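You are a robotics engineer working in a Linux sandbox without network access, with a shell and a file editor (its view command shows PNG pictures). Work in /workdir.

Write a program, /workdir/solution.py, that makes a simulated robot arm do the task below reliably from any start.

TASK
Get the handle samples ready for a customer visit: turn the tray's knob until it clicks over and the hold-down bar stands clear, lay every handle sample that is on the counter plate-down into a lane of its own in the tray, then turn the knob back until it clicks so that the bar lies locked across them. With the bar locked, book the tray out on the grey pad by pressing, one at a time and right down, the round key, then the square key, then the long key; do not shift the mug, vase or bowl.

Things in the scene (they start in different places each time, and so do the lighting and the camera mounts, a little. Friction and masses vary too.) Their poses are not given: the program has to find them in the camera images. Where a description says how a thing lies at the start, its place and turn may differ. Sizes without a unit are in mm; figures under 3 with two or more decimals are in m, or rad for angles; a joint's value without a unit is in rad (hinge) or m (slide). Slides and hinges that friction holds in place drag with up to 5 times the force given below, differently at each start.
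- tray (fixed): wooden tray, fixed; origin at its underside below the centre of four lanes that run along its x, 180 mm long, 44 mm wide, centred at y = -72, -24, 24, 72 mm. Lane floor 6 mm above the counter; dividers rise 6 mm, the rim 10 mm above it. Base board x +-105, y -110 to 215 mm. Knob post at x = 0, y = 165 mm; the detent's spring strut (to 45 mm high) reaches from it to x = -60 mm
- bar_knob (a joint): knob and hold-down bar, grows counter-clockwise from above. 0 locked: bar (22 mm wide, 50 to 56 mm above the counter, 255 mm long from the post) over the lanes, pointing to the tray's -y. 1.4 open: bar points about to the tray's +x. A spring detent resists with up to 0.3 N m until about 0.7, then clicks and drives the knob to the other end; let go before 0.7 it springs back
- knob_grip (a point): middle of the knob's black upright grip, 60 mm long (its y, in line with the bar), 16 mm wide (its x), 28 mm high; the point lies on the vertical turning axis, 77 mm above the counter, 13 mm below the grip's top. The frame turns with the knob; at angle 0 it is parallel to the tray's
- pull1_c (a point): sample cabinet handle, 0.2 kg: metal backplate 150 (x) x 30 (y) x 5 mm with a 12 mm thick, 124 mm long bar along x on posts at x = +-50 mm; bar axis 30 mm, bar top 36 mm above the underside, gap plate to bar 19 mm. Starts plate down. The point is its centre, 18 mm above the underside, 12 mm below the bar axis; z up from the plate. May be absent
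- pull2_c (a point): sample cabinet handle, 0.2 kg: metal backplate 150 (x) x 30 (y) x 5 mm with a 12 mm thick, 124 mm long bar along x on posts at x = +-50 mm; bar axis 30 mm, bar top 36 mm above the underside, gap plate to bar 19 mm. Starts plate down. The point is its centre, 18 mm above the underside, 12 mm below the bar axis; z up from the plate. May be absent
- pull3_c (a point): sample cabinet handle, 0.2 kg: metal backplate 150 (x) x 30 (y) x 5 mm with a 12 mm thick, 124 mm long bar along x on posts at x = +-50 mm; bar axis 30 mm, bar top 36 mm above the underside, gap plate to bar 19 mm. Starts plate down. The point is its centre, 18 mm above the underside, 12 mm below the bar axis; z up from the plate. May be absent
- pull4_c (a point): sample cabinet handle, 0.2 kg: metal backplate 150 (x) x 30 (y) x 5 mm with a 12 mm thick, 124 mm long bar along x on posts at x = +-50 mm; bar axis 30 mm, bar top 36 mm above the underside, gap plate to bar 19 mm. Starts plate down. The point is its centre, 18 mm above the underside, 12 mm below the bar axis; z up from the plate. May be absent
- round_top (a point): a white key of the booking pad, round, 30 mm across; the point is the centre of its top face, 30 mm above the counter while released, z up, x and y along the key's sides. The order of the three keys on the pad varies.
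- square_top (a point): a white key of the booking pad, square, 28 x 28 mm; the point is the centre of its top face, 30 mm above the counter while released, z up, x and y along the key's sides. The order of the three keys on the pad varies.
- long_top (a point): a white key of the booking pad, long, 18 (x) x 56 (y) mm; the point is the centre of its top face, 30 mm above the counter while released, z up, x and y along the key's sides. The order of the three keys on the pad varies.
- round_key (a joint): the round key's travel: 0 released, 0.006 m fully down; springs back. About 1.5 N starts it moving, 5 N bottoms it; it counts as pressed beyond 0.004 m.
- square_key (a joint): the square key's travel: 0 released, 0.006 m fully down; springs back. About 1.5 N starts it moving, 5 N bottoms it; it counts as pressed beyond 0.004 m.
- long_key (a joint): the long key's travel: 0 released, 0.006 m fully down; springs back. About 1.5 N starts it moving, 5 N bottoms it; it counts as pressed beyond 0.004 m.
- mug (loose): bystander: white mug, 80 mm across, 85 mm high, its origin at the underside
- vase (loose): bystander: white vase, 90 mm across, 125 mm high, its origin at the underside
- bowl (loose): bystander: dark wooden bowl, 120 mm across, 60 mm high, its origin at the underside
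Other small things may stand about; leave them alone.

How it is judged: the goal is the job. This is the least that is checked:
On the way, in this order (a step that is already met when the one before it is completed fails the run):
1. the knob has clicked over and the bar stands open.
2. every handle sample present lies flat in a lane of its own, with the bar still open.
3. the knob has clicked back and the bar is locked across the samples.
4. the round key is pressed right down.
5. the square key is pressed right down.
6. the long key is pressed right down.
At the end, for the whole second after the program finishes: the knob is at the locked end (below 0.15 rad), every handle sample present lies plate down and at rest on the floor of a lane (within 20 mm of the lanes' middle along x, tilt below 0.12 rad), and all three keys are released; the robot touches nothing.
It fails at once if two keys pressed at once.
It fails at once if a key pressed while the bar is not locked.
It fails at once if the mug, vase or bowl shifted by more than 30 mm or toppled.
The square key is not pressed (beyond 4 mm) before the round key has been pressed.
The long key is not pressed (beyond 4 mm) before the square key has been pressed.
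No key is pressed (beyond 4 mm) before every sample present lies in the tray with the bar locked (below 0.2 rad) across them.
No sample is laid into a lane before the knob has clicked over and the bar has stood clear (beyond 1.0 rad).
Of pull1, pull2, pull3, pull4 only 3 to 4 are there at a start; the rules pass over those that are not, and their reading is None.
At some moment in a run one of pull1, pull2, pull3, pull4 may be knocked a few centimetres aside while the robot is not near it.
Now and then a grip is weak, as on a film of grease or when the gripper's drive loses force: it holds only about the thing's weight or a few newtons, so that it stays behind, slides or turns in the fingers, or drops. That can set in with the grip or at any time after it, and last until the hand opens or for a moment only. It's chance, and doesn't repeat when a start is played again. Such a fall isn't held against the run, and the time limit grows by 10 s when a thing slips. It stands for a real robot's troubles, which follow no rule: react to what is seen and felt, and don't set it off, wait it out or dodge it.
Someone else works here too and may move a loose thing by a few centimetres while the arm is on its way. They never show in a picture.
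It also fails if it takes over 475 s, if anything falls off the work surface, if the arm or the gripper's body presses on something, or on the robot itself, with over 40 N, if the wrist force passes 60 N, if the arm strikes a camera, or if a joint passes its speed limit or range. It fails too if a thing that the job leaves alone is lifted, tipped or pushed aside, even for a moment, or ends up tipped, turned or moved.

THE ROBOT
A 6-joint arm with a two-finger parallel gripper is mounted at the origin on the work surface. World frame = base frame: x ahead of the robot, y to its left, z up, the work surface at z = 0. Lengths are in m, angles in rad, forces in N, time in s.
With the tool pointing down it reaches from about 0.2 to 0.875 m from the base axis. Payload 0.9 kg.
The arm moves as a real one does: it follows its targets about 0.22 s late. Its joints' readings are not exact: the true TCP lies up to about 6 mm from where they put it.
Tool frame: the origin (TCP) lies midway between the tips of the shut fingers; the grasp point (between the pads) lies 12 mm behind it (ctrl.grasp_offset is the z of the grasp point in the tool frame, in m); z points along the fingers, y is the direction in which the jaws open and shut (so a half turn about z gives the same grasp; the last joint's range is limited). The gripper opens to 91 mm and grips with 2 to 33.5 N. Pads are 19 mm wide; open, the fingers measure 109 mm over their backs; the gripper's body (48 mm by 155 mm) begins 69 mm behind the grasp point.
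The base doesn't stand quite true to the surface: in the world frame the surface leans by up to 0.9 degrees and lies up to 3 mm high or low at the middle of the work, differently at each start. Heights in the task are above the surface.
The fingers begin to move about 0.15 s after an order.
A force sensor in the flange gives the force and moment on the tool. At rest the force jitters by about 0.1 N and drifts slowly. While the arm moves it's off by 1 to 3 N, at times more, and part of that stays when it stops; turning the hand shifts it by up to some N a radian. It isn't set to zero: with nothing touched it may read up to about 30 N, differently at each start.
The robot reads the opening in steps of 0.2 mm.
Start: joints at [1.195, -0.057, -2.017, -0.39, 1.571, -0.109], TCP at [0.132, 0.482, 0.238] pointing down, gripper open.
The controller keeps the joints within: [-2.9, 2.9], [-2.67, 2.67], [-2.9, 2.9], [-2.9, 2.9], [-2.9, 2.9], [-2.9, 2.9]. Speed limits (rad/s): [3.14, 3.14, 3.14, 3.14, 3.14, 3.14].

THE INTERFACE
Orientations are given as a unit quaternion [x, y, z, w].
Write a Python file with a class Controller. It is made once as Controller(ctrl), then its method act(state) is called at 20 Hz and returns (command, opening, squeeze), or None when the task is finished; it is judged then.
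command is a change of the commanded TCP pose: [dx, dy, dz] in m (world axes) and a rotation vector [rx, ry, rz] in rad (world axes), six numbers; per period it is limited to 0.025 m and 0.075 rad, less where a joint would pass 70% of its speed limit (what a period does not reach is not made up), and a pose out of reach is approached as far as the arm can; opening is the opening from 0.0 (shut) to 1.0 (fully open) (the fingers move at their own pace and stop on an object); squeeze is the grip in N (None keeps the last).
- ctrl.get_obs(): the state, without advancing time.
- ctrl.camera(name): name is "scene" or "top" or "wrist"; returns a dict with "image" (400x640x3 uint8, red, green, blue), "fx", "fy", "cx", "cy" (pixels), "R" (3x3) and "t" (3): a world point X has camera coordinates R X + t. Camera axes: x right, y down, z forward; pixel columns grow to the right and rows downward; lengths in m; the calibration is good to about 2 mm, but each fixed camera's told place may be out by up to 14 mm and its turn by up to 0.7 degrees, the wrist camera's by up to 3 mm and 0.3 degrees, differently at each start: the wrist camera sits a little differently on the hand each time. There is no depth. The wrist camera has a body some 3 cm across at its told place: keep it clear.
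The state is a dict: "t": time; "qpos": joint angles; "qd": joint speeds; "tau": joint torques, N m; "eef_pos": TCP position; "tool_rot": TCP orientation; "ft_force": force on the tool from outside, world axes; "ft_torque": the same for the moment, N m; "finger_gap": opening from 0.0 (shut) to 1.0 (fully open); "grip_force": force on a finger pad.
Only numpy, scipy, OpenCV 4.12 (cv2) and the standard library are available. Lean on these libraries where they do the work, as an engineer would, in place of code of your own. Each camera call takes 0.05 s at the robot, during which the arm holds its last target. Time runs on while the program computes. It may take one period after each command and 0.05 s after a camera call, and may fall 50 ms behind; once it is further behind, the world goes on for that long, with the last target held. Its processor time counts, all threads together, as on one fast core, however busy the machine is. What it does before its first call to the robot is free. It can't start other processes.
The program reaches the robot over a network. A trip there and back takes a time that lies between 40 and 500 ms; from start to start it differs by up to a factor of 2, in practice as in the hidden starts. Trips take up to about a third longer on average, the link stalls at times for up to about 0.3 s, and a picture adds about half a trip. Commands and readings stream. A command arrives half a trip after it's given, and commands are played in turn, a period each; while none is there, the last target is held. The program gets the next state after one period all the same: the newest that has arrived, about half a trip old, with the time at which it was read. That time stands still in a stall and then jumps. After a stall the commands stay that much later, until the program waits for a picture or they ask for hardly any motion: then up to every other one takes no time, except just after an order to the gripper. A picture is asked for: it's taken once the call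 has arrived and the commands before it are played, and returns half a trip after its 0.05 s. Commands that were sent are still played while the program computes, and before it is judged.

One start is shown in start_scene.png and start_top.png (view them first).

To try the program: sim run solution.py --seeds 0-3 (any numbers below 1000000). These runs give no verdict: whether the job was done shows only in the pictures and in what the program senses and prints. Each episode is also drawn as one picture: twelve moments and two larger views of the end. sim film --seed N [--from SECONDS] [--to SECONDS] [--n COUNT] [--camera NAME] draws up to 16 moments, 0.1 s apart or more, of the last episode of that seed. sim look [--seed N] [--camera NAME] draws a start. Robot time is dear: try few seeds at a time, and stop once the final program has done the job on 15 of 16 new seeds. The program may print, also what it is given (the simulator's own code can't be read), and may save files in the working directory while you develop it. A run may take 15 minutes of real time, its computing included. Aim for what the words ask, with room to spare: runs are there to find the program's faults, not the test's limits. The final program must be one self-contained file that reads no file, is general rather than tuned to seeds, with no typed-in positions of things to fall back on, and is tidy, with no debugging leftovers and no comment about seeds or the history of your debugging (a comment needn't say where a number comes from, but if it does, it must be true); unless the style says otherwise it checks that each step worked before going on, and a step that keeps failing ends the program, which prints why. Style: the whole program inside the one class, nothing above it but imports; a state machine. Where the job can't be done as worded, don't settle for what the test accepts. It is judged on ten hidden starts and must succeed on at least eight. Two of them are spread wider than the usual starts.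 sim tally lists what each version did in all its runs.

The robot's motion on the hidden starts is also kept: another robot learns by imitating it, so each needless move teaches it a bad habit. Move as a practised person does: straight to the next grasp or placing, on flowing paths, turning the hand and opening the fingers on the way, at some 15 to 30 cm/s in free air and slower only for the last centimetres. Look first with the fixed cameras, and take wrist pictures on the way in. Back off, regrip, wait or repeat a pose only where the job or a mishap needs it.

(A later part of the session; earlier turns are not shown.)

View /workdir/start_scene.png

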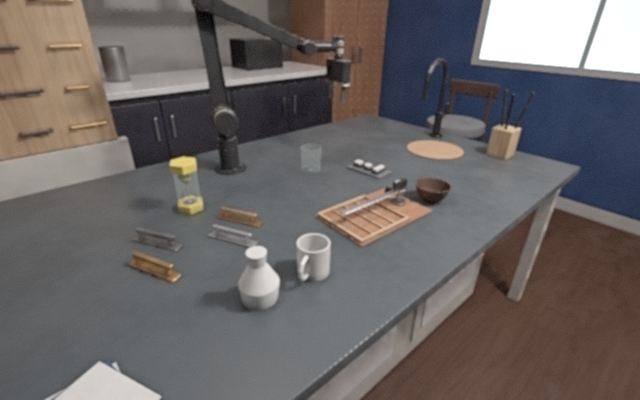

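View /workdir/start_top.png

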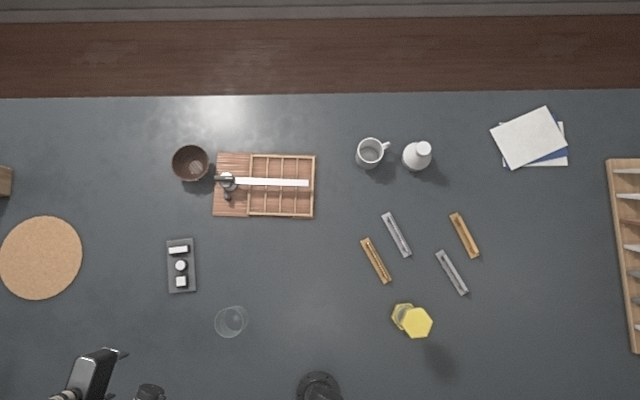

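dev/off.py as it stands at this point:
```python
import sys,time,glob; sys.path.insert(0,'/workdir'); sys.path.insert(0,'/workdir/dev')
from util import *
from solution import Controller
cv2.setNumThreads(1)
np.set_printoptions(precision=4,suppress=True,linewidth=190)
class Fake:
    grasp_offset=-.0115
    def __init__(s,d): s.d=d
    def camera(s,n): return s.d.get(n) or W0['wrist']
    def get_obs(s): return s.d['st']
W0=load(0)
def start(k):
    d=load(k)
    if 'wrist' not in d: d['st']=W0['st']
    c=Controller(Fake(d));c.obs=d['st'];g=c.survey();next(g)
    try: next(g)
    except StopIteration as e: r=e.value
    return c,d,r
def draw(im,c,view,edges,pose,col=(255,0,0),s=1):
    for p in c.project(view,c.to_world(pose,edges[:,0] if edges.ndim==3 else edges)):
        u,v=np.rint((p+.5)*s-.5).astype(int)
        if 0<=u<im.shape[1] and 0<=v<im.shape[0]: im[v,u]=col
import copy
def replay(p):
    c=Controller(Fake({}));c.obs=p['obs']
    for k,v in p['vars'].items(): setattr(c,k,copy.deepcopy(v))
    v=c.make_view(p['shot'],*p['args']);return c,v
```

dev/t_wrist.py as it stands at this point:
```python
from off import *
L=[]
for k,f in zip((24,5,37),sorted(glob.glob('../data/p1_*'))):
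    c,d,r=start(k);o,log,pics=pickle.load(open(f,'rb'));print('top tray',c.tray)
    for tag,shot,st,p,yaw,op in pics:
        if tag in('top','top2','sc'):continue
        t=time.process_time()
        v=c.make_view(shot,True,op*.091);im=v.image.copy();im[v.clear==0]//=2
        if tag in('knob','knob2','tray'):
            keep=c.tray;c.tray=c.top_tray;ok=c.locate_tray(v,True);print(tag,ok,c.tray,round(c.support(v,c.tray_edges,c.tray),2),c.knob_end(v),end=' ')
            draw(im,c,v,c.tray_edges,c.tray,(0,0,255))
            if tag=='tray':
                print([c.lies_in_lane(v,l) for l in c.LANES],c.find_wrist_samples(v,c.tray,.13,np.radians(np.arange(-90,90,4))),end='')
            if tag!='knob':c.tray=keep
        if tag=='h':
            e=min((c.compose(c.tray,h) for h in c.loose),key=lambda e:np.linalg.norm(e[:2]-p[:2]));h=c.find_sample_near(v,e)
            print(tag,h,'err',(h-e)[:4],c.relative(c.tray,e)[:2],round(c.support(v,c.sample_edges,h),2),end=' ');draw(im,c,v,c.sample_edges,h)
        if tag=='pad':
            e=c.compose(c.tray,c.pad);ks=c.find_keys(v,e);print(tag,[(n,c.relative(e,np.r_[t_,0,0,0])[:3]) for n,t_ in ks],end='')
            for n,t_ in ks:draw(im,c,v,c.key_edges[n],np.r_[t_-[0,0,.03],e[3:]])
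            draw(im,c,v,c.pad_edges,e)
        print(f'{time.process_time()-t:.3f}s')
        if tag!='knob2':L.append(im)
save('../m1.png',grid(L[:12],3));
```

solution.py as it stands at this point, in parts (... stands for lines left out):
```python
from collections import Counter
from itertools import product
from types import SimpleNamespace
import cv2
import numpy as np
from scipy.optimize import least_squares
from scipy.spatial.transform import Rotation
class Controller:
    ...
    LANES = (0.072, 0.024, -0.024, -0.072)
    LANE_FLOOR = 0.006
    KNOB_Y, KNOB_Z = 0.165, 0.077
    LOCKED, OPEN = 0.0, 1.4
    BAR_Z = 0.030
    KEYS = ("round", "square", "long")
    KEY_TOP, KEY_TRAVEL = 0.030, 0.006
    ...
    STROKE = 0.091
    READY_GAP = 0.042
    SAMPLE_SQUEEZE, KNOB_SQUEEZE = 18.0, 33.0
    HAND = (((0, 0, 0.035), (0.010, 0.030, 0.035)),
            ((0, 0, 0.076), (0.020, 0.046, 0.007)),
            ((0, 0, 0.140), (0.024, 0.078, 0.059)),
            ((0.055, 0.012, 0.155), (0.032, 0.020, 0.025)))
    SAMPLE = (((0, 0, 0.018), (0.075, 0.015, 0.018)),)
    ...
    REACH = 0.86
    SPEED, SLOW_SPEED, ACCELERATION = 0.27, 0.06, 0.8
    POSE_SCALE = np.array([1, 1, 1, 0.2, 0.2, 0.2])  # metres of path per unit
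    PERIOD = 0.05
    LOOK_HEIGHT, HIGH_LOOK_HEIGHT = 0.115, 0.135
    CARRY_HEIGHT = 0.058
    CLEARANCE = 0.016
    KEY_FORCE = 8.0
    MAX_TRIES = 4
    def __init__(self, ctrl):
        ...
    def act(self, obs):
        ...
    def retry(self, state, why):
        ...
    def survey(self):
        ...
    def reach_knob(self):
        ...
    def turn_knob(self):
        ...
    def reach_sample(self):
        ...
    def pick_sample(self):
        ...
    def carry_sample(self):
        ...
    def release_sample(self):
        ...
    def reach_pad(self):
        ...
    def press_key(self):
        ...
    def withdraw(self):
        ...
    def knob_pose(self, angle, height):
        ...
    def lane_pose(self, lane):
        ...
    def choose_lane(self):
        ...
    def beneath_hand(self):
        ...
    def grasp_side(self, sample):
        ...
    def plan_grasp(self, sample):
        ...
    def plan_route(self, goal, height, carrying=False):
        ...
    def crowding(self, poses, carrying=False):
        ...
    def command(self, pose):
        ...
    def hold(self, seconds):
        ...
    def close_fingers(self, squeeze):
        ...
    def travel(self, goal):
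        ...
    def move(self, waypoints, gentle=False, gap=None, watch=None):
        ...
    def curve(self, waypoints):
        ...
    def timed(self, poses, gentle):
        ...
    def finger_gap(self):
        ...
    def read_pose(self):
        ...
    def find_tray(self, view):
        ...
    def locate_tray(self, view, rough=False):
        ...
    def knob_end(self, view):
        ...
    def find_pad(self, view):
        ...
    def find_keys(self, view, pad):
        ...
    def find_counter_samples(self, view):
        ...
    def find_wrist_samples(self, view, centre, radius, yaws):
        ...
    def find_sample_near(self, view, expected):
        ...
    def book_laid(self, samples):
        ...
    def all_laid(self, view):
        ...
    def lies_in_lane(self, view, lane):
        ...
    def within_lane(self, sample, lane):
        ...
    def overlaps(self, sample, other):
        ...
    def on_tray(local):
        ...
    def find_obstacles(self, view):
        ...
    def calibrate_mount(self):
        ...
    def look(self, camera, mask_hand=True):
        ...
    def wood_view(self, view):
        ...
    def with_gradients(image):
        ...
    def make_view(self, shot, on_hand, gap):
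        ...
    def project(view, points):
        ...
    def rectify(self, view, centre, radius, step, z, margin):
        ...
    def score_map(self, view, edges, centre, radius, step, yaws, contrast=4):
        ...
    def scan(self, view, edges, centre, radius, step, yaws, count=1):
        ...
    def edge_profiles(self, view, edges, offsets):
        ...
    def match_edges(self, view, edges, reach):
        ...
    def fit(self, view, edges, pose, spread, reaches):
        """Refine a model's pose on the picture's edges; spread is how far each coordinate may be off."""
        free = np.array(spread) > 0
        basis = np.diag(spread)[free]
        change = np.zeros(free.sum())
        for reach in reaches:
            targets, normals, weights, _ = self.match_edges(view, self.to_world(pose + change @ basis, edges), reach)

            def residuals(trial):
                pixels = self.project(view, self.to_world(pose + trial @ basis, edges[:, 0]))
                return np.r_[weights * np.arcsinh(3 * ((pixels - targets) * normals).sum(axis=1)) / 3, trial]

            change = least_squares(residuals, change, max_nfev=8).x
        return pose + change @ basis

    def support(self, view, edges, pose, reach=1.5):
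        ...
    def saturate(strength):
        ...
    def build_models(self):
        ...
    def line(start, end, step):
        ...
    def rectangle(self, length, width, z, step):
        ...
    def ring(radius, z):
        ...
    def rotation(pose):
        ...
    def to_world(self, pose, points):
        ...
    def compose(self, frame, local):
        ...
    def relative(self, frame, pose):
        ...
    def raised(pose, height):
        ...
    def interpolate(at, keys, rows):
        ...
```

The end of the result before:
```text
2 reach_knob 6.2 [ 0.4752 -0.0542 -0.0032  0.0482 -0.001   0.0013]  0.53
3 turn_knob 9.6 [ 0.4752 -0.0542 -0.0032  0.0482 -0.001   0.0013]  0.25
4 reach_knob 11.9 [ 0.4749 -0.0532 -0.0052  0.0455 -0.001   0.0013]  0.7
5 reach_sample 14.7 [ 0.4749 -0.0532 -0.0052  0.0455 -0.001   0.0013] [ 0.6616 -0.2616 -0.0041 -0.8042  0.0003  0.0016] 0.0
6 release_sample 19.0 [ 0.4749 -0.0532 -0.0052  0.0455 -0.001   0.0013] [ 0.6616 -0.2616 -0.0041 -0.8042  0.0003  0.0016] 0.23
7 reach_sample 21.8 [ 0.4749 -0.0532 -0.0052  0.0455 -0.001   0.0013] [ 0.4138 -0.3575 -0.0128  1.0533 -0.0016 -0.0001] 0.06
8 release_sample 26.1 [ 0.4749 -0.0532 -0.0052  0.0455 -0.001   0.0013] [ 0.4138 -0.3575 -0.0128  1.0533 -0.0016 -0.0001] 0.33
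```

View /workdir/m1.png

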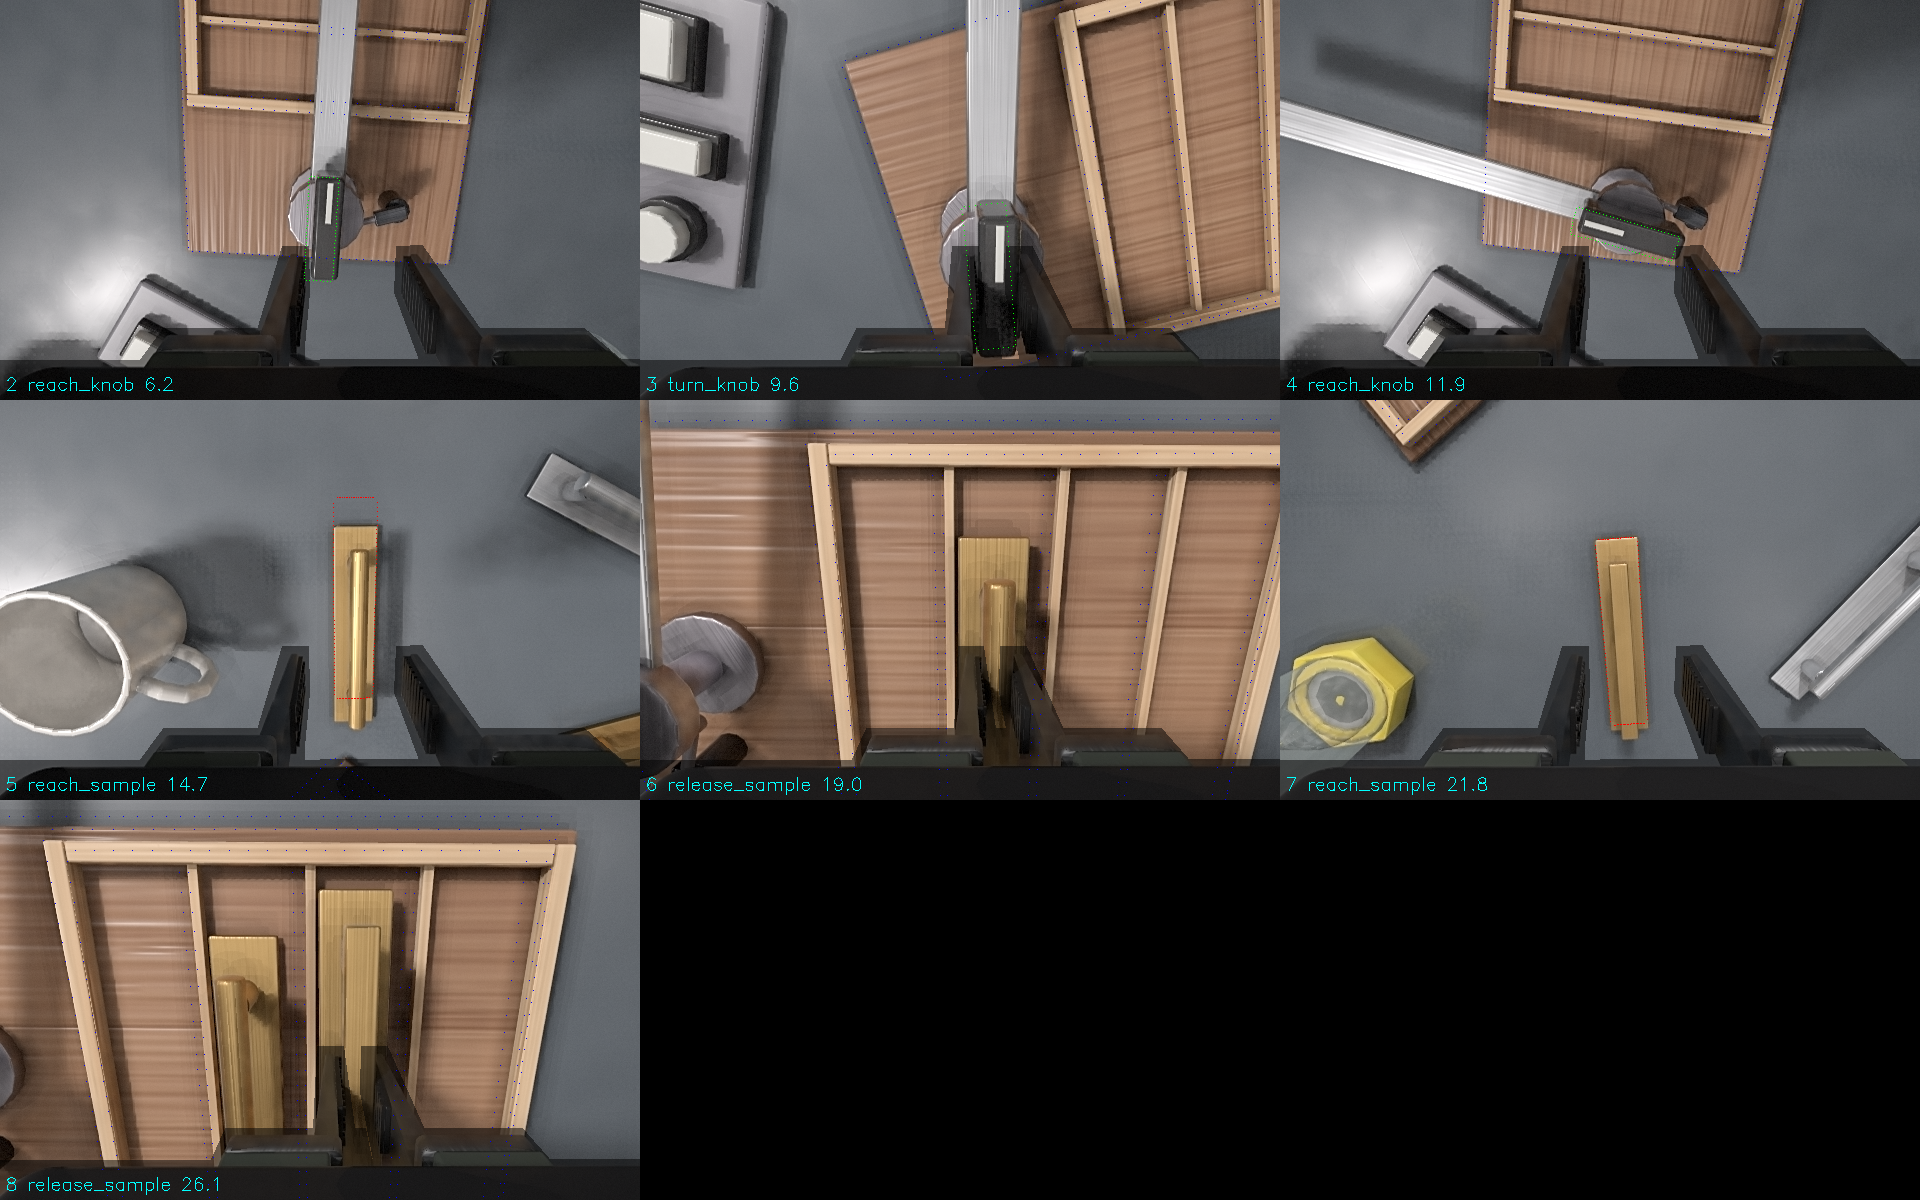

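```bash
cd /workdir/dev; cat > t_ba2.py <<'E'
from off import *
from scipy.optimize import least_squares
O=[];out=[]
def add(j,c,v,ang,name):
    w=c.wood_view(v);sp=[0.02,0.02,0.01,0.05,0.005,0.005]
    (p,_),=c.scan(w,c.outline_edges,c.tray*[1,1,0,1,1,1],.045,.004,c.tray[3]+np.radians([-2,0,2]))
    if name=='close':
        best=max((c.tray+[x,y,z,0,0,0] for x in np.arange(-.008,.0081,.002) for y in np.arange(-.008,.0081,.002) for z in np.arange(-.008,.0081,.004)),key=lambda q:c.support(v,c.tray_edges,q,2.5));p=best
    else: p=c.fit(w,c.outline_edges,p,sp,(16,8,3))
    p=c.fit(v,c.tray_edges,p,sp,(4,3,2))
    Kn=np.vstack([c.bar_edges,c.rectangle(.016,.06,.089,.003)]);kp=c.compose(p,[0,.165,0,ang,0,0])
    kp=c.fit(v,Kn,kp,[.004,.004,.004,.03,0,0],(8,4,2))
    print(j,name,p,round(c.support(v,c.tray_edges,p),2),'knob rel',c.relative(p,kp)[:4],round(c.support(v,Kn,kp),2))
    im=v.image.copy();draw(im,c,v,c.tray_edges,p,(0,0,255));draw(im,c,v,Kn,kp);out.append(im)
    m=[np.concatenate(a) for a in zip(c.match_edges(v,c.to_world(p,c.tray_edges),2.5)[:3],c.match_edges(v,c.to_world(kp,Kn),2.5)[:3])]
    if name=='close' : m[2][len(c.tray_edges):]*=(ang>0)*0
    E=np.vstack([c.tray_edges,c.to_world(np.array([0,.165,0,ang,0,0]),Kn)])[:,0]
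    O.append((j,v,p,E,*m))
for j,(k,f) in enumerate(zip((24,5,37),sorted(glob.glob('../data/p1_*')))):
    c,d,r=start(k);o,log,pics=pickle.load(open(f,'rb'))
    for tag,shot,st,p,yaw,op in pics:
        if tag in('knob','tray'):
            v=c.make_view(shot,True,op*.091);c.tray=c.top_tray;add(j,c,v,0,tag)
L,P=readlog(3)
for i,a,n in((2,0,'knob'),(3,1.4,'rel'),(4,1.4,'knob'),(6,1.4,'close'),(8,1.4,'close')):
    c,v=replay(P[i]);c.tray=P[5]['vars']['tray'].copy();add(3,c,v,a,n)
print(c.mount_error)
save('../m1.png',grid(out,3))
first={o[0]:o[2] for o in O[::-1]}
def res(x,shared,mask):
    f,cx,cy,k1=x[:4]*mask;out=[]
    for i,(j,v,p,E,t,n,w) in enumerate(O):
        q=first[j]+x[4+6*j:10+6*j] if shared else p+x[4+6*i:10+6*i]
        X=c.to_world(q,E)@v.R.T+v.t;u=X[:,:2]/X[:,2:];u=u*(1+k1*(u**2).sum(1,keepdims=True))
        uv=u*v.K[0,0]*(1+f)+v.K[:2,2]+np.array([cx,cy])*371;out.append(w*np.arcsinh(2*((uv-t)*n).sum(1))/2)
    return np.concatenate(out)
for shared in(0,1):
  for mask in([0,0,0,0],[1,0,0,0],[0,1,1,0],[1,1,1,0],[1,1,1,1]):
    s=least_squares(res,np.zeros(4+6*len(O)),args=(shared,np.array(mask)),x_scale=.01,max_nfev=40);print(shared,mask,round(s.cost,1),s.x[:4]*mask*[1,371,371,1])
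    if shared: print('  z',[round((first[j]+s.x[4+6*j:10+6*j])[2]*1e3,1) for j in range(4)])
E
OMP_NUM_THREADS=1 OPENBLAS_NUM_THREADS=1 python3 t_ba2.py
```

View /workdir/m1.png

```text
0 knob [ 0.4856  0.0576  0.0044  0.0067 -0.0042 -0.    ] 0.63 knob rel [-0.0021  0.1649 -0.0044  0.0064] 0.86
0 tray [ 0.4835  0.0552  0.0033  0.0094 -0.0187  0.012 ] 0.68 knob rel [-0.003   0.1724 -0.0082  0.0044] 0.72
1 knob [ 0.6377 -0.0258  0.0023 -0.0787 -0.0042  0.0004] 0.63 knob rel [-0.0008  0.165  -0.0033 -0.0018] 0.72
1 tray [ 0.6351 -0.0283  0.0008 -0.0771 -0.0056  0.0134] 0.68 knob rel [-0.0006  0.1645 -0.0026  0.0042] 0.52
2 knob [ 0.6574  0.0703 -0.0014  0.0894 -0.0019 -0.0099] 0.62 knob rel [-0.0005  0.1668 -0.0038 -0.0015] 0.73
2 tray [ 0.6556  0.0682 -0.0014  0.0904 -0.0021 -0.0127] 0.67 knob rel [-0.0005  0.1665 -0.0017  0.0043] 0.59
3 knob [ 0.4758 -0.0539 -0.0041  0.0519 -0.0004  0.0027] 0.61 knob rel [-0.0034  0.1654 -0.0025  0.0028] 0.75
3 rel [ 0.4711 -0.0566 -0.0012  0.0344 -0.0148  0.0018] 0.73 knob rel [-0.0021  0.1644 -0.0015  1.3578] 0.42
3 knob [ 0.4752 -0.0539 -0.004   0.0505 -0.0013 -0.0013] 0.63 knob rel [-0.0027  0.1674 -0.0096  1.3986] 0.8
3 close [ 0.4696 -0.0577  0.0016  0.0394 -0.0013  0.0046] 0.73 knob rel [-0.0002  0.164  -0.0008  1.4117] 0.28
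3 close [ 0.4692 -0.0586  0.0013  0.0398  0.0031  0.0019] 0.67 knob rel [-0.     0.165 -0.     1.4  ] 0.0
[0.0003 0.0001 0.     0.0007 0.0007 0.001 ]
0 [0, 0, 0, 0] 516.1 [0. 0. 0. 0.]
0 [1, 0, 0, 0] 514.1 [-0.0104  0.      0.      0.    ]
0 [0, 1, 1, 0] 496.8 [ 0.     -2.9136  5.1202 -0.    ]
0 [1, 1, 1, 0] 494.4 [-0.011  -3.3049  4.3623  0.    ]
0 [1, 1, 1, 1] 493.7 [-0.011  -3.3179  4.1199  0.0021]
1 [0, 0, 0, 0] 1318.4 [0. 0. 0. 0.]
  z [np.float64(3.5), np.float64(1.2), np.float64(-0.9), np.float64(0.1)]
1 [1, 0, 0, 0] 869.4 [-0.0357 -0.      0.     -0.    ]
  z [np.float64(12.5), np.float64(9.9), np.float64(8.1), np.float64(5.7)]
1 [0, 1, 1, 0] 823.4 [ 0.     -0.1771  3.7435  0.    ]
  z [np.float64(2.5), np.float64(-0.2), np.float64(-2.3), np.float64(-1.9)]
1 [1, 1, 1, 0] 821.1 [-0.0064 -0.1459  3.0809  0.    ]
  z [np.float64(4.2), np.float64(1.6), np.float64(-0.5), np.float64(-0.5)]
1 [1, 1, 1, 1] 821.0 [-0.0065 -0.1474  3.0503 -0.0007]
  z [np.float64(4.3), np.float64(1.7), np.float64(-0.4), np.float64(-0.4)]
```

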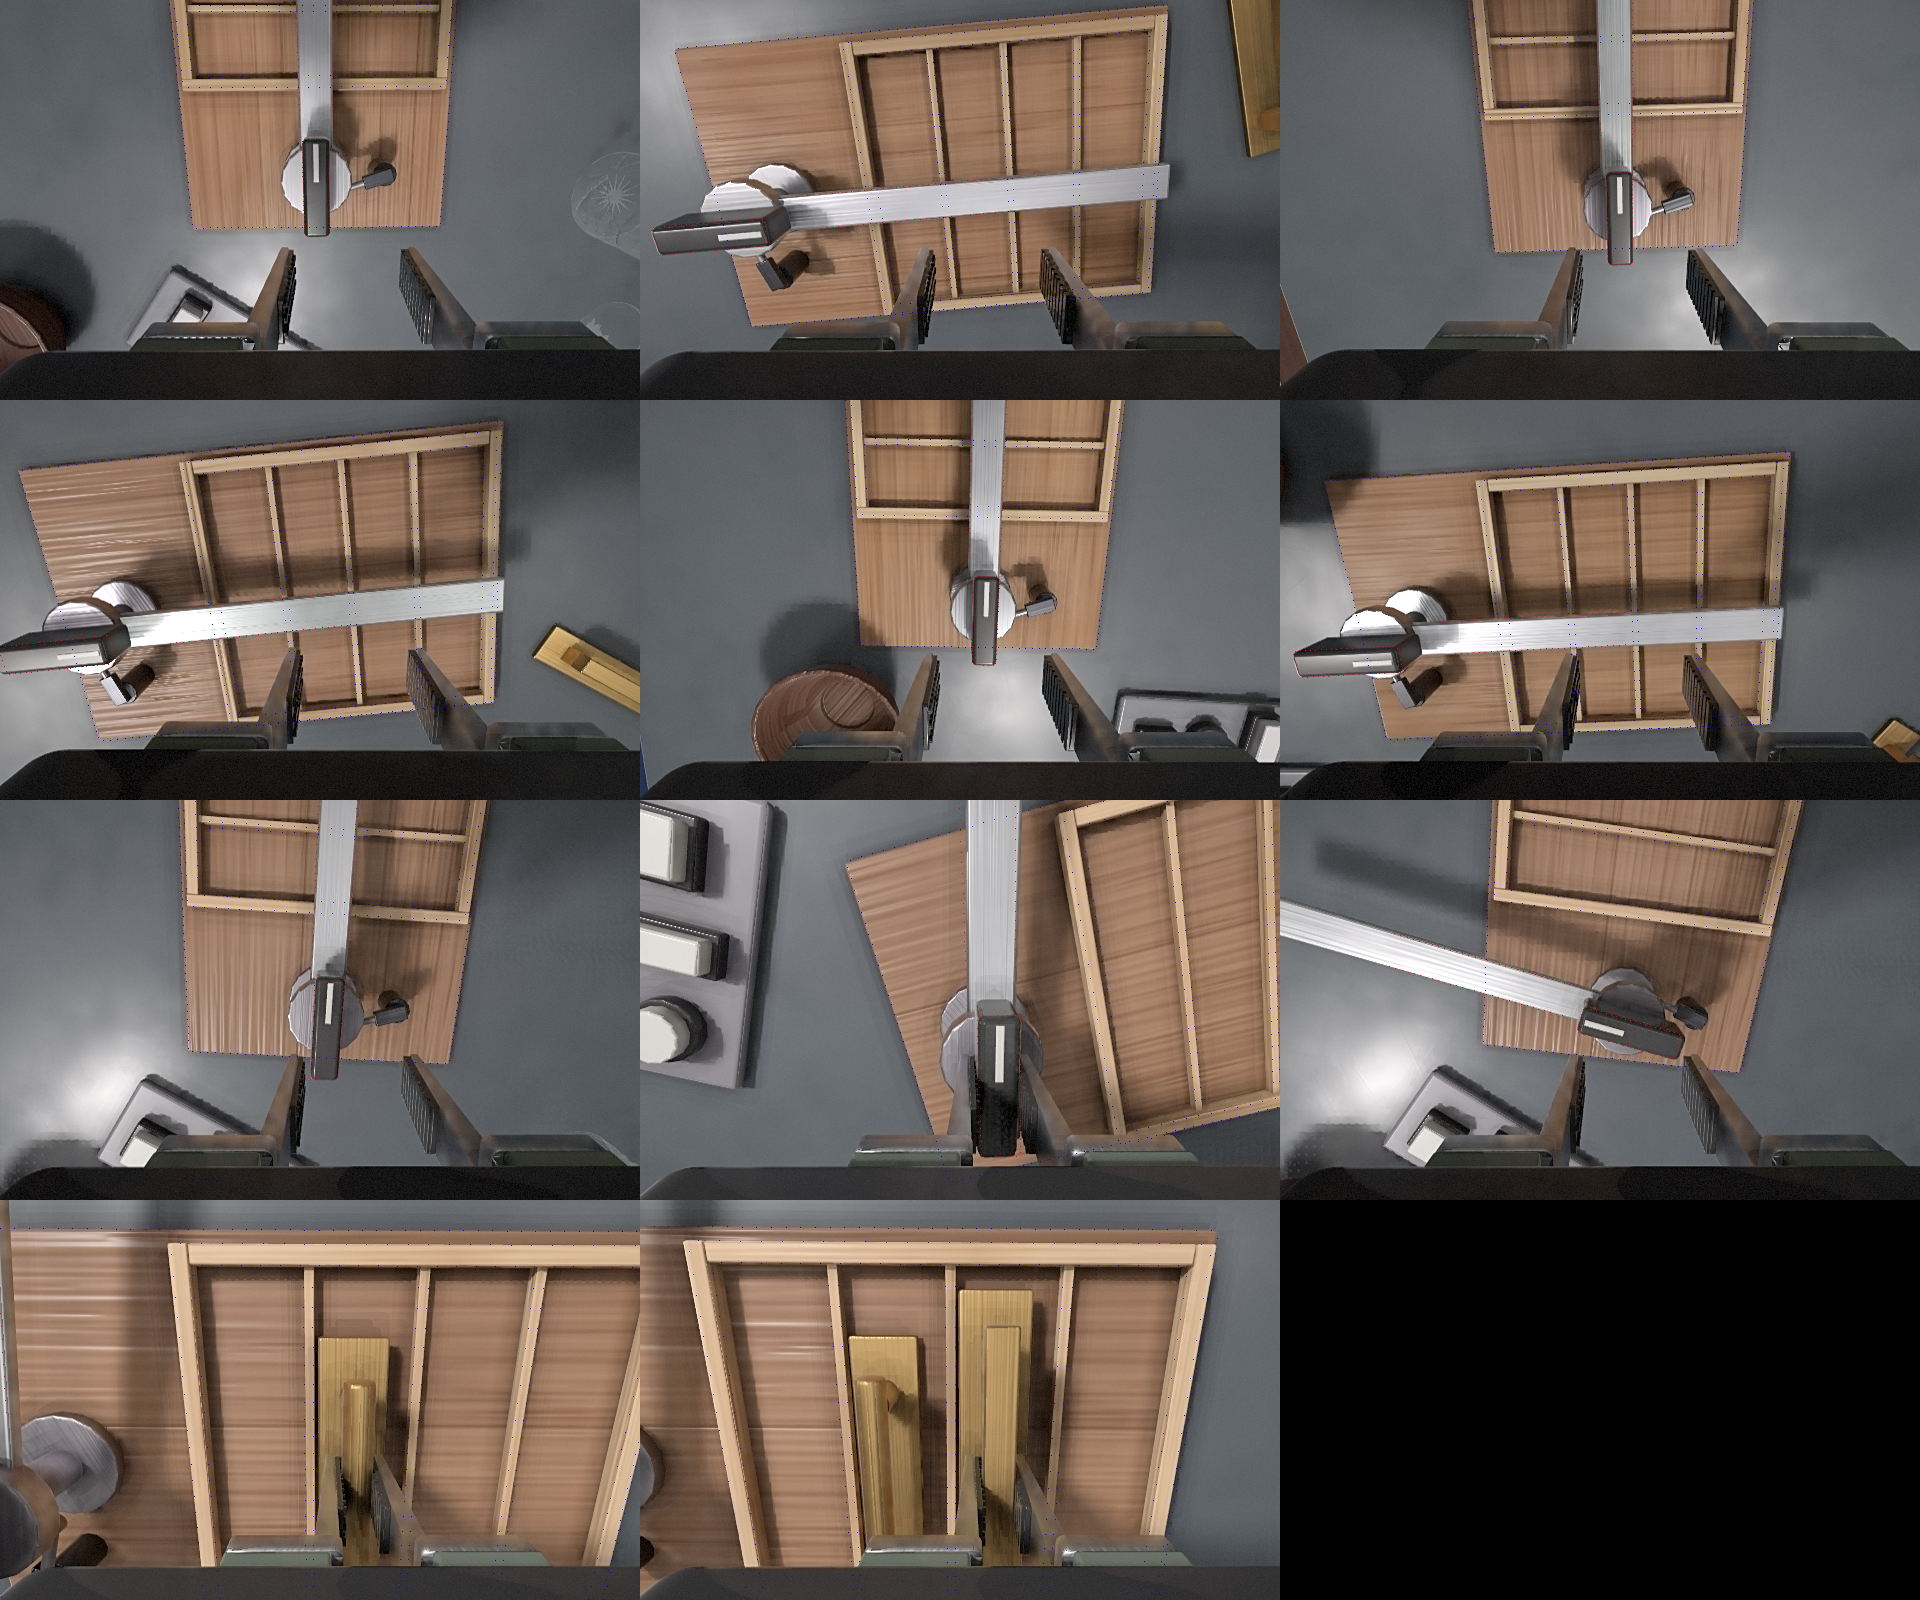

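```bash
cd /workdir; cat > dev/tail_cal.py <<'E'

Logged=Controller
class Controller(Logged):
    def reach_knob(s):
        s.tray=s.tray*[1,1,0,1,1,1]
        for y,z,yaw in ((.165,.135,-1.57),(.165,.21,-1.57),(.165,.11,0),(.1,.21,0),(0,.075,0),(0,.135,1.2),(0,.075,-1.57)):
            g=s.compose(s.tray,[0,y,z,yaw,0,0])
            yield from s.travel(g)
            s.look('wrist')
            yield from s.hold(.2)
            s.look('wrist')
        return 'done'
E
cat > dev/runx.sh <<'E'
#!/bin/bash
cd /workdir; cat solution.py dev/tail.py dev/$2 > dev/logged_x.py
sim run dev/logged_x.py --seeds $1 > /tmp/o.txt; grep -v TAG /tmp/o.txt
python3 - $3 <<'P'
import re,os,sys
for b in re.split(r'(?m)^(?=seed \d+:)',open('/tmp/o.txt').read()):
    m=re.match(r'seed (\d+):.*?TAG (\w+)',b,re.S)
    if m: os.rename(f'/workdir/logs/tmp_{m[2]}.pkl',f'/workdir/logs/{sys.argv[1]}{m[1]}.pkl')
P
E
chmod +x dev/runx.sh; dev/runx.sh 3,6,11,15 tail_cal.py c
cat > dev/t_ba3.py <<'E'
from off import *
O=[]
for k in(3,6,11,15):
    L,P=readlog(f'c{k}');print(k,P[-1]['vars']['mount_error'])
    for i,p in enumerate(P[2:]):
        c,v=replay(p);w=c.wood_view(v);sp=[0.02,0.02,0.01,0.05,0.03,0.03]
        E=np.vstack([c.tray_edges,np.vstack([c.bar_edges])+[0,.165,0]])
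        (q,_),=c.scan(w,c.outline_edges,c.tray,.045,.004,c.tray[3]+np.radians([-2,0,2]))
        q=c.fit(w,c.outline_edges,q,[0.02,0.02,0.01,0.05,0.005,0.005],(16,8,3));q=c.fit(v,E,q,sp,(5,3,2,2))
        o=p['obs'];print(i,q*1e3,round(c.support(v,E,q),2),'bias',(o['eef_pos']-c.pose[:3])*1e3 if i%2 else '')
        O.append((k,i,v.R,v.t,v.K,q,E[:,0],*c.match_edges(v,c.to_world(q,E),2.5)[:3],o,c.pose))
pickle.dump(O,open('../data/cal.pkl','wb'))
E
cd dev; sed -i 's/precision=4/precision=4/' off.py; python3 t_ba3.py | sed 's/\(\.[0-9]\)[0-9]\{2,3\}/\1/g'
```

```text
seed 3: ran (27.4 s, 0.95 s of it while the program computed)
  peaks (forces smoothed over 0.04 s; joint_speed as a share of its limit): {'wrist_N': 1.01, 'joint_speed': 0.43}; upsets: ['pull1 was moved 25 mm at 17.1 s']
  printed:
seed 6: ran (25.52 s, 0.96 s of it while the program computed)
  peaks (forces smoothed over 0.04 s; joint_speed as a share of its limit): {'wrist_N': 1.16, 'joint_speed': 0.43}; upsets: ['pull1 knocked at 19.1 s']
  printed:
seed 11: ran (25.62 s, 0.92 s of it while the program computed)
  peaks (forces smoothed over 0.04 s; joint_speed as a share of its limit): {'wrist_N': 1.24, 'joint_speed': 0.43}; upsets: ['pull4 knocked at 22.5 s']
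  printed:
seed 15: ran (25.06 s, 0.91 s of it while the program computed)
  peaks (forces smoothed over 0.04 s; joint_speed as a share of its limit): {'wrist_N': 1.01, 'joint_speed': 0.43}
  printed:
seed 3 drawn, picture: /workdir/pics/film_148_3.png
seed 6 drawn, picture: /workdir/pics/film_148_6.png
seed 11 drawn, picture: /workdir/pics/film_148_11.png
seed 15 drawn, picture: /workdir/pics/film_148_15.png
4 run
3 [0.0 0.0 0.     0.0 0.0 0.0 ]
0 [473.5 -53.3   0.7  40.2 -15.1 -25.7] 0.62 bias 
1 [473.4 -53.4   0.3   40.2 -14.9 -23.3] 0.63 bias [-1.1  1.0  1.5]
2 [473.8 -53.61     0.3  40.4 -16.0 -26.4] 0.63 bias 
3 [474.0 -54.5  -0.0  39.3 -13.7  -16.8] 0.71 bias [-1.0  0.8  1.4]
4 [472.0 -56.9  -0.9   41.6 -31.6  -3.5] 0.75 bias 
5 [472.0 -57.2  -1.6  38.2 -19.0  -1.2] 0.73 bias [-1.0  0.8  1.5]
6 [472.2 -57.3  -0.3  40.8 -31.5  -7.5] 0.72 bias 
7 [472.0 -57.6  -0.9  39.7 -24.8  -2.8] 0.64 bias [-1.1  0.9  1.4]
8 [470.3 -58.3  -2.3  41.1 -13.3  -0.0] 0.67 bias 
9 [470.2  -58.3  -2.1  41.0 -14.0  -1.5] 0.63 bias [-0.9  1.5   1.5]
10 [471.6 -59.7   -1.2   37.4 -10.3  -10.9] 0.62 bias 
11 [471.7 -59.7  -1.1  36.8 -10.4 -10.8] 0.6 bias [-1.0  0.8  1.6]
12 [472.0 -56.3  -3.3  38.0 -28.2   5.6] 0.55 bias 
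13 [473.12   -56.7   -3.9   39.4   6.1  -2.7] 0.49 bias [-1.0  0.9  1.5 ]
6 [ 0.0 -0.0  0.0  0.0  0.0  0.0]
0 [643.0   90.0   3.5 -42.3   5.2   3.1 ] 0.62 bias 
1 [643.0   89.8   3.1 -41.8   3.5   4.6] 0.6 bias [1.3 0.4 1.5]
2 [643.4   89.9    3.5 -41.2   1.0    2.3] 0.64 bias 
3 [643.4  90.0   3.5 -41.8   0.4   1.7] 0.67 bias [ 1.4 -0.0  1.4]
4 [641.2  88.2   4.4 -40.2  -5.5  -4.3] 0.73 bias 
5 [641.4  88.7   5.4 -39.8 -12.6  -34.6] 0.7 bias [1.4  0.0 1.5]
6 [641.6  88.0   4.9 -40.67    -5.8  -7.7] 0.76 bias 
7 [641.6  87.9   4.9  -40.6  -6.9   -4.7] 0.73 bias [1.2 0.7 1.4]
8 [640.1  87.3   3.3  -40.4 -11.4   8.8] 0.66 bias 
9 [639.6  87.4   4.5 -40.5  -5.7   3.1] 0.61 bias [1.3 0.7 1.5]
10 [641.3  86.0   4.7 -44.6   6.9  -7.8] 0.63 bias 
11 [641.4  86.0   4.7 -44.2    4.7  -7.7] 0.63 bias [1.4 0.0 1.4]
12 [641.2  89.0   5.0 -40.0   9.8  12.7] 0.63 bias 
13 [641.0  89.0   5.0 -40.2   7.9   7.5] 0.61 bias [1.4 0.0  1.5]
11 [-0.0 -0.0 -0.0 -0.0  0.0 -0.0]
0 [ 477.9   20.9   -0.6 -183.9   -6.0  -15.2] 0.61 bias 
1 [ 478.1   21.1   -0.6 -179.7   -6.1  -12.7] 0.6 bias [-1.0  0.9  1.5]
2 [ 478.3   22.8    2.1 -179.4  -24.2  -36.2] 0.62 bias 
3 [ 478.2    22.3    0.7 -179.6   -22.7  -30.3] 0.72 bias [-1.0  0.9   1.4]
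4 [ 477.7    18.9   -2.3 -172.3  -13.9   -8.7] 0.68 bias 
5 [ 476.7   18.8   -1.1 -180.1  -10.5   -7.7] 0.72 bias [-1.0  0.8  1.5]
6 [ 476.7   17.5    1.1 -178.4  -27.8  -27.9] 0.63 bias 
7 [ 476.7   18.2   -0.7 -177.7  -22.4   -9.0] 0.63 bias [-1.0  0.9  1.4]
8 [ 475.3   17.7   -3.1 -178.9   -7.8    -7.2] 0.62 bias 
9 [ 475.2   18.0   -1.4 -179.9   -6.2   -10.7] 0.64 bias [-1.0  0.8   1.5]
10 [ 476.6   16.8   -0.1 -173.4  -33.2  -13.9 ] 0.6 bias 
11 [ 477.0   16.6   -0.2 -181.9  -13.3   -11.7] 0.61 bias [-1.0   0.8  1.4]
12 [ 476.6   19.7    -1.6 -182.3   -4.5    3.4] 0.65 bias 
13 [ 476.6   19.8   -0.8 -179.3   -6.9   -0.4] 0.65 bias [-1.0  0.9  1.5]
15 [ 0.0  0.0  0.0 -0.0  0.0  0.0]
0 [ 533.3  -11.7    0.0 -177.7  -24.3    6.0] 0.55 bias 
1 [ 533.5   -9.5     1.6 -176.2   -5.0  -12.5] 0.63 bias [0.5 1.4 2.8]
2 [ 534.0  -10.6    2.4 -174.0   -9.5   -4.6] 0.66 bias 
3 [ 534.4   -10.0    1.8 -173.6    -8.9  -14.7] 0.68 bias [0.5 1.3 2.8]
4 [ 531.8   -12.5   -1.5 -169.0   -3.0    5.8 ] 0.73 bias 
5 [ 530.8  -12.7   -0.0 -173.6  -11.6    9.3] 0.76 bias [0.5 1.3 2.8]
6 [ 530.7  -13.6    1.8 -175.3  -14.0  -18.1] 0.68 bias 
7 [ 530.9  -12.9    0.3  -174.1   -11.5    5.6] 0.67 bias [0.4 1.9 2.8]
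8 [ 529.2  -13.6   -0.9 -174.0  -15.1   16.4] 0.58 bias 
9 [ 529.3  -13.6    0.7 -173.1  -18.4   14.9] 0.58 bias [0.5 1.5 2.8]
10 [ 530.5  -15.4    1.0 -166.8   -1.4   -1.0] 0.6 bias 
11 [ 530.6  -15.6    0.9 -176.8    0.2   -2.2] 0.61 bias [0.5  1.3 2.8 ]
12 [ 531.4  -12.27     -0.7 -178.5   -8.2   17.1] 0.59 bias 
13 [ 531.2  -12.2    0.3 -174.8  -11.7   17.6] 0.62 bias [0.5 1.4 2.8]
```

```bash
cd /workdir; python3 - <<'E'
s=open('solution.py').read()
a=s.index("        for reach in reaches:\n            targets");b=s.index("        return pose + change @ basis")
s=s[:a]+'''        for reach in reaches:
            start = pose + change @ basis
            targets, normals, weights, _ = self.match_edges(view, self.to_world(start, edges), reach)
            errors = np.array([((self.project(view, self.to_world(trial, edges[:, 0])) - targets) * normals).sum(axis=1)
                               for trial in [start, *(start + 0.01 * basis)]])
            slope = (errors[1:] - errors[0]).T / 0.01
            offset = errors[0] - slope @ change
            for width in reach * np.array([1, 0.5, 0.3, 0.2, 0.2, 0.2]):
                trusted = slope.T * weights / (1 + ((offset + slope @ change) / width) ** 2) / max(width, 1) ** 2
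                change = np.linalg.solve(trusted @ slope + np.eye(len(change)), -trusted @ offset)
'''+s[b:]
s=s.replace("from scipy.optimize import least_squares\n","")
open('solution.py','w').write(s)
E
cd dev; python3 t_ba3.py | sed 's/\(\.[0-9]\)[0-9]\{2,3\}/\1/g' | head -30
cat > t_ba4.py <<'E'
from off import *
from scipy.optimize import least_squares
from scipy.spatial.transform import Rotation as Ro
O=pickle.load(open('../data/cal.pkl','rb'));S=sorted({o[0] for o in O});c=Controller(Fake({}))
first={k:np.mean([o[5] for o in O if o[0]==k],0) for k in S}
names='f cx cy k1 mx my mz rx ry rz tiltx tilty dz'.split()
def res(x,mask,ms):
    g=x[:13]*mask;out=[]
    for k,i,R,t,Km,q,E,tg,n,w,o,pose in O:
        if i%2==0: continue
        j=S.index(k);y=x[13+19*j:13+19*j+19];h=g+y[6:]*ms
        P=c.to_world(first[k]+y[:6],E+np.outer(E[:,2]>.007,[0,0,1])*h[12]);C=-R.T@t
        P=Ro.from_rotvec([h[10],h[11],0]).apply(P-C)+C
        X=Ro.from_rotvec(h[7:10]).apply(P@R.T+t)+h[4:7];u=X[:,:2]/X[:,2:];u=u*(1+h[3]*(u**2).sum(1,keepdims=True))
        uv=u*Km[0,0]*(1+h[0])+Km[:2,2]+h[1:3]*371;out.append(w*np.arcsinh(2*((uv-tg)*n).sum(1))/2)
    return np.concatenate(out)
def M(s): return np.array([n in s.split() for n in names])*1.
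for a,b in(('',''),('f',''),('cx cy',''),('f cx cy',''),('f cx cy k1',''),('f cx cy k1 dz',''),('mx my rx ry',''),('f cx cy k1 mx my rx ry',''),('f cx cy k1 dz','tiltx tilty'),('k1 dz','f cx cy tiltx tilty'),('f cx cy k1 dz','mx my rx ry tiltx tilty')):
    ma,mb=M(a),M(b);act=np.r_[ma,np.tile(np.r_[np.ones(6),mb],len(S))]>0
    def f(z):
        x=np.zeros(len(act));x[act]=z;return res(x,ma,mb)
    s=least_squares(f,np.zeros(act.sum()),x_scale=.005,max_nfev=25);x=np.zeros(len(act));x[act]=s.x
    print(a,'|',b,round(s.cost,1),np.round(x[:13][ma>0]*1e3,1))
    if b or a=='f cx cy':
        for j,k in enumerate(S):y=x[13+19*j:32+19*j];print('    ',np.round((first[k]+y[:6])*1e3,1),np.round(y[6:][mb>0]*1e3,1))
E
OMP_NUM_THREADS=1 python3 t_ba4.py
```

```text
3 [0.0 0.0 0.     0.0 0.0 0.0 ]
0 [473.5 -53.3   0.6  39.9 -15.7 -25.4] 0.62 bias 
1 [473.3 -53.4   0.2  39.9 -15.5 -23.3 ] 0.62 bias [-1.1  1.0  1.5]
2 [473.8 -53.5   0.2  40.3 -16.2 -26.2] 0.63 bias 
3 [474.0 -54.5  -0.1  39.5 -13.8  -16.0] 0.71 bias [-1.0  0.8  1.4]
4 [472.1 -57.2  -1.6  38.4 -20.6   -2.8] 0.75 bias 
5 [472.0 -57.3  -1.7  38.0 -18.5   -1.1] 0.73 bias [-1.0  0.8  1.5]
6 [472.1 -57.3  -0.3  41.0 -32.6  -6.8] 0.69 bias 
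7 [472.0 -57.6  -0.9  40.0 -28.0  -2.2] 0.66 bias [-1.1  0.9  1.4]
8 [470.3 -58.3  -2.3  41.0 -13.4  -0.1] 0.67 bias 
9 [470.2 -58.3  -2.2  41.2  -13.6  -1.5 ] 0.63 bias [-0.9  1.5   1.5]
10 [472.6 -64.2  -4.7  41.9 -24.9  10.1] 0.63 bias 
11 [472.9 -64.3  -5.1  40.9 -26.7   2.6] 0.58 bias [-1.0  0.8  1.6]
12 [471.4 -56.9  -1.4  39.3 -13.4   1.4] 0.59 bias 
13 [471.3 -56.8  -1.5  39.7 -14.5   0.6] 0.6 bias [-1.0  0.9  1.5 ]
6 [ 0.0 -0.0  0.0  0.0  0.0  0.0]
0 [642.7  90.0   3.5 -42.1  -2.4   3.2] 0.65 bias 
1 [642.3  89.9   4.1  -41.7  -14.0  -3.0] 0.62 bias [1.3 0.4 1.5]
2 [642.9  89.9   3.8  -41.6 -12.4   0.5] 0.64 bias 
3 [643.0  90.1   3.7 -42.5 -11.8   0.9] 0.67 bias [ 1.4 -0.0  1.4]
4 [641.2  88.3   4.7 -40.3  -10.0  -9.9] 0.71 bias 
5 [641.3  88.8    5.4 -40.3 -18.5 -33.8] 0.71 bias [1.4  0.0 1.5]
6 [641.6  88.0   4.9 -40.7  -6.0  -7.2] 0.76 bias 
7 [641.6  87.9    4.8 -40.7  -7.5  -4.6] 0.73 bias [1.2 0.7 1.4]
8 [640.1  87.3   3.3  -40.6 -11.5   9.0] 0.66 bias 
9 [639.5  87.4   4.5 -40.7  -5.9   3.2] 0.61 bias [1.3 0.7 1.5]
10 [641.3  86.0   4.6 -44.5    6.8  -7.3] 0.63 bias 
11 [641.0  86.0   4.7 -41.9 -13.6  -7.7] 0.62 bias [1.4 0.0 1.4]
12 [641.1  89.0   5.1 -39.5  11.3  13.3] 0.63 bias 
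13 [640.5  89.0    4.9 -41.7  -5.1   6.6 ] 0.6 bias [1.4 0.0  1.5]
 |  3172.1 []
f |  2781.1 [-23.8]
cx cy |  2505.6 [0.2 7.6]
f cx cy |  2503.4 [2.5 0.2 8.2]
     [473.4 -57.9  -3.5  37.4 -24.3  -1.1] []
     [642.1  87.8   3.  -44.9  -2.6  -3.9] []
     [ 477.6   18.3   -2.4 -182.   -13.9  -12.1] []
     [ 532.   -13.5   -1.5 -178.8   -8.6    4. ] []
f cx cy k1 |  2503.4 [ 2.5  0.2  8.1 -0.3]
f cx cy k1 dz |  2501.5 [ 2.   0.2  8.1 -0.  -0.2]
mx my rx ry |  2420.1 [ 0.9  2.  -0.1 -2.6]
f cx cy k1 mx my rx ry |  2312.5 [ 15.3 -13.   -1.7  -7.8   2.3   2.6  -2.6   4.5]
f cx cy k1 dz | tiltx tilty 1800.2 [14.   0.8 11.3  7.8  1.1]
     [467.2 -60.5  -6.5  37.7  -2.9 -10.4] [  9.  -19.6]
     [636.8  86.2  -0.1 -42.3   8.5 -10.6] [  5.9 -18.7]
     [ 473.    16.9   -5.8 -180.4    0.6  -19.3] [  4.9 -15.9]
     [ 527.2  -15.5   -4.5 -176.1    1.7   -3.4] [  6.7 -17.2]
k1 dz | f cx cy tiltx tilty 1703.5 [7.2 1. ]
     [467.2 -60.3  -5.1  38.1  -1.1  -9. ] [  9.1   0.2  10.4   7.9 -19.8]
     [636.8  86.4   0.8 -42.3   8.  -10.3] [ 11.4   0.3   9.8   5.  -18.2]
     [ 472.9   17.    -6.5 -180.7   -1.5  -17.7] [ 15.8   2.7  11.4   5.5 -16.5]
     [ 527.1  -15.5   -4.4 -175.8    5.7   -3.5] [ 13.5  -0.5  12.4   5.9 -17.5]
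f cx cy k1 dz | mx my rx ry tiltx tilty 1682.0 [11.5 -1.6  9.4  3.7  0.9]
     [467.2 -61.   -5.5  36.6  -2.8  -9.3] [ -1.1   0.1  -1.    5.5  10.6 -19.7]
     [636.8  86.3   1.  -42.6   7.1 -10. ] [ -0.3  -0.   -0.4   2.8   5.5 -18.3]
     [ 473.    16.5   -5.3 -182.    -1.2  -15.9] [ -1.   -0.1  -1.3   7.2   7.5 -16.5]
     [ 527.1  -15.    -3.5 -175.9    4.5   -2.2] [  0.2  -0.4  -3.5   0.5   4.2 -17.7]
```

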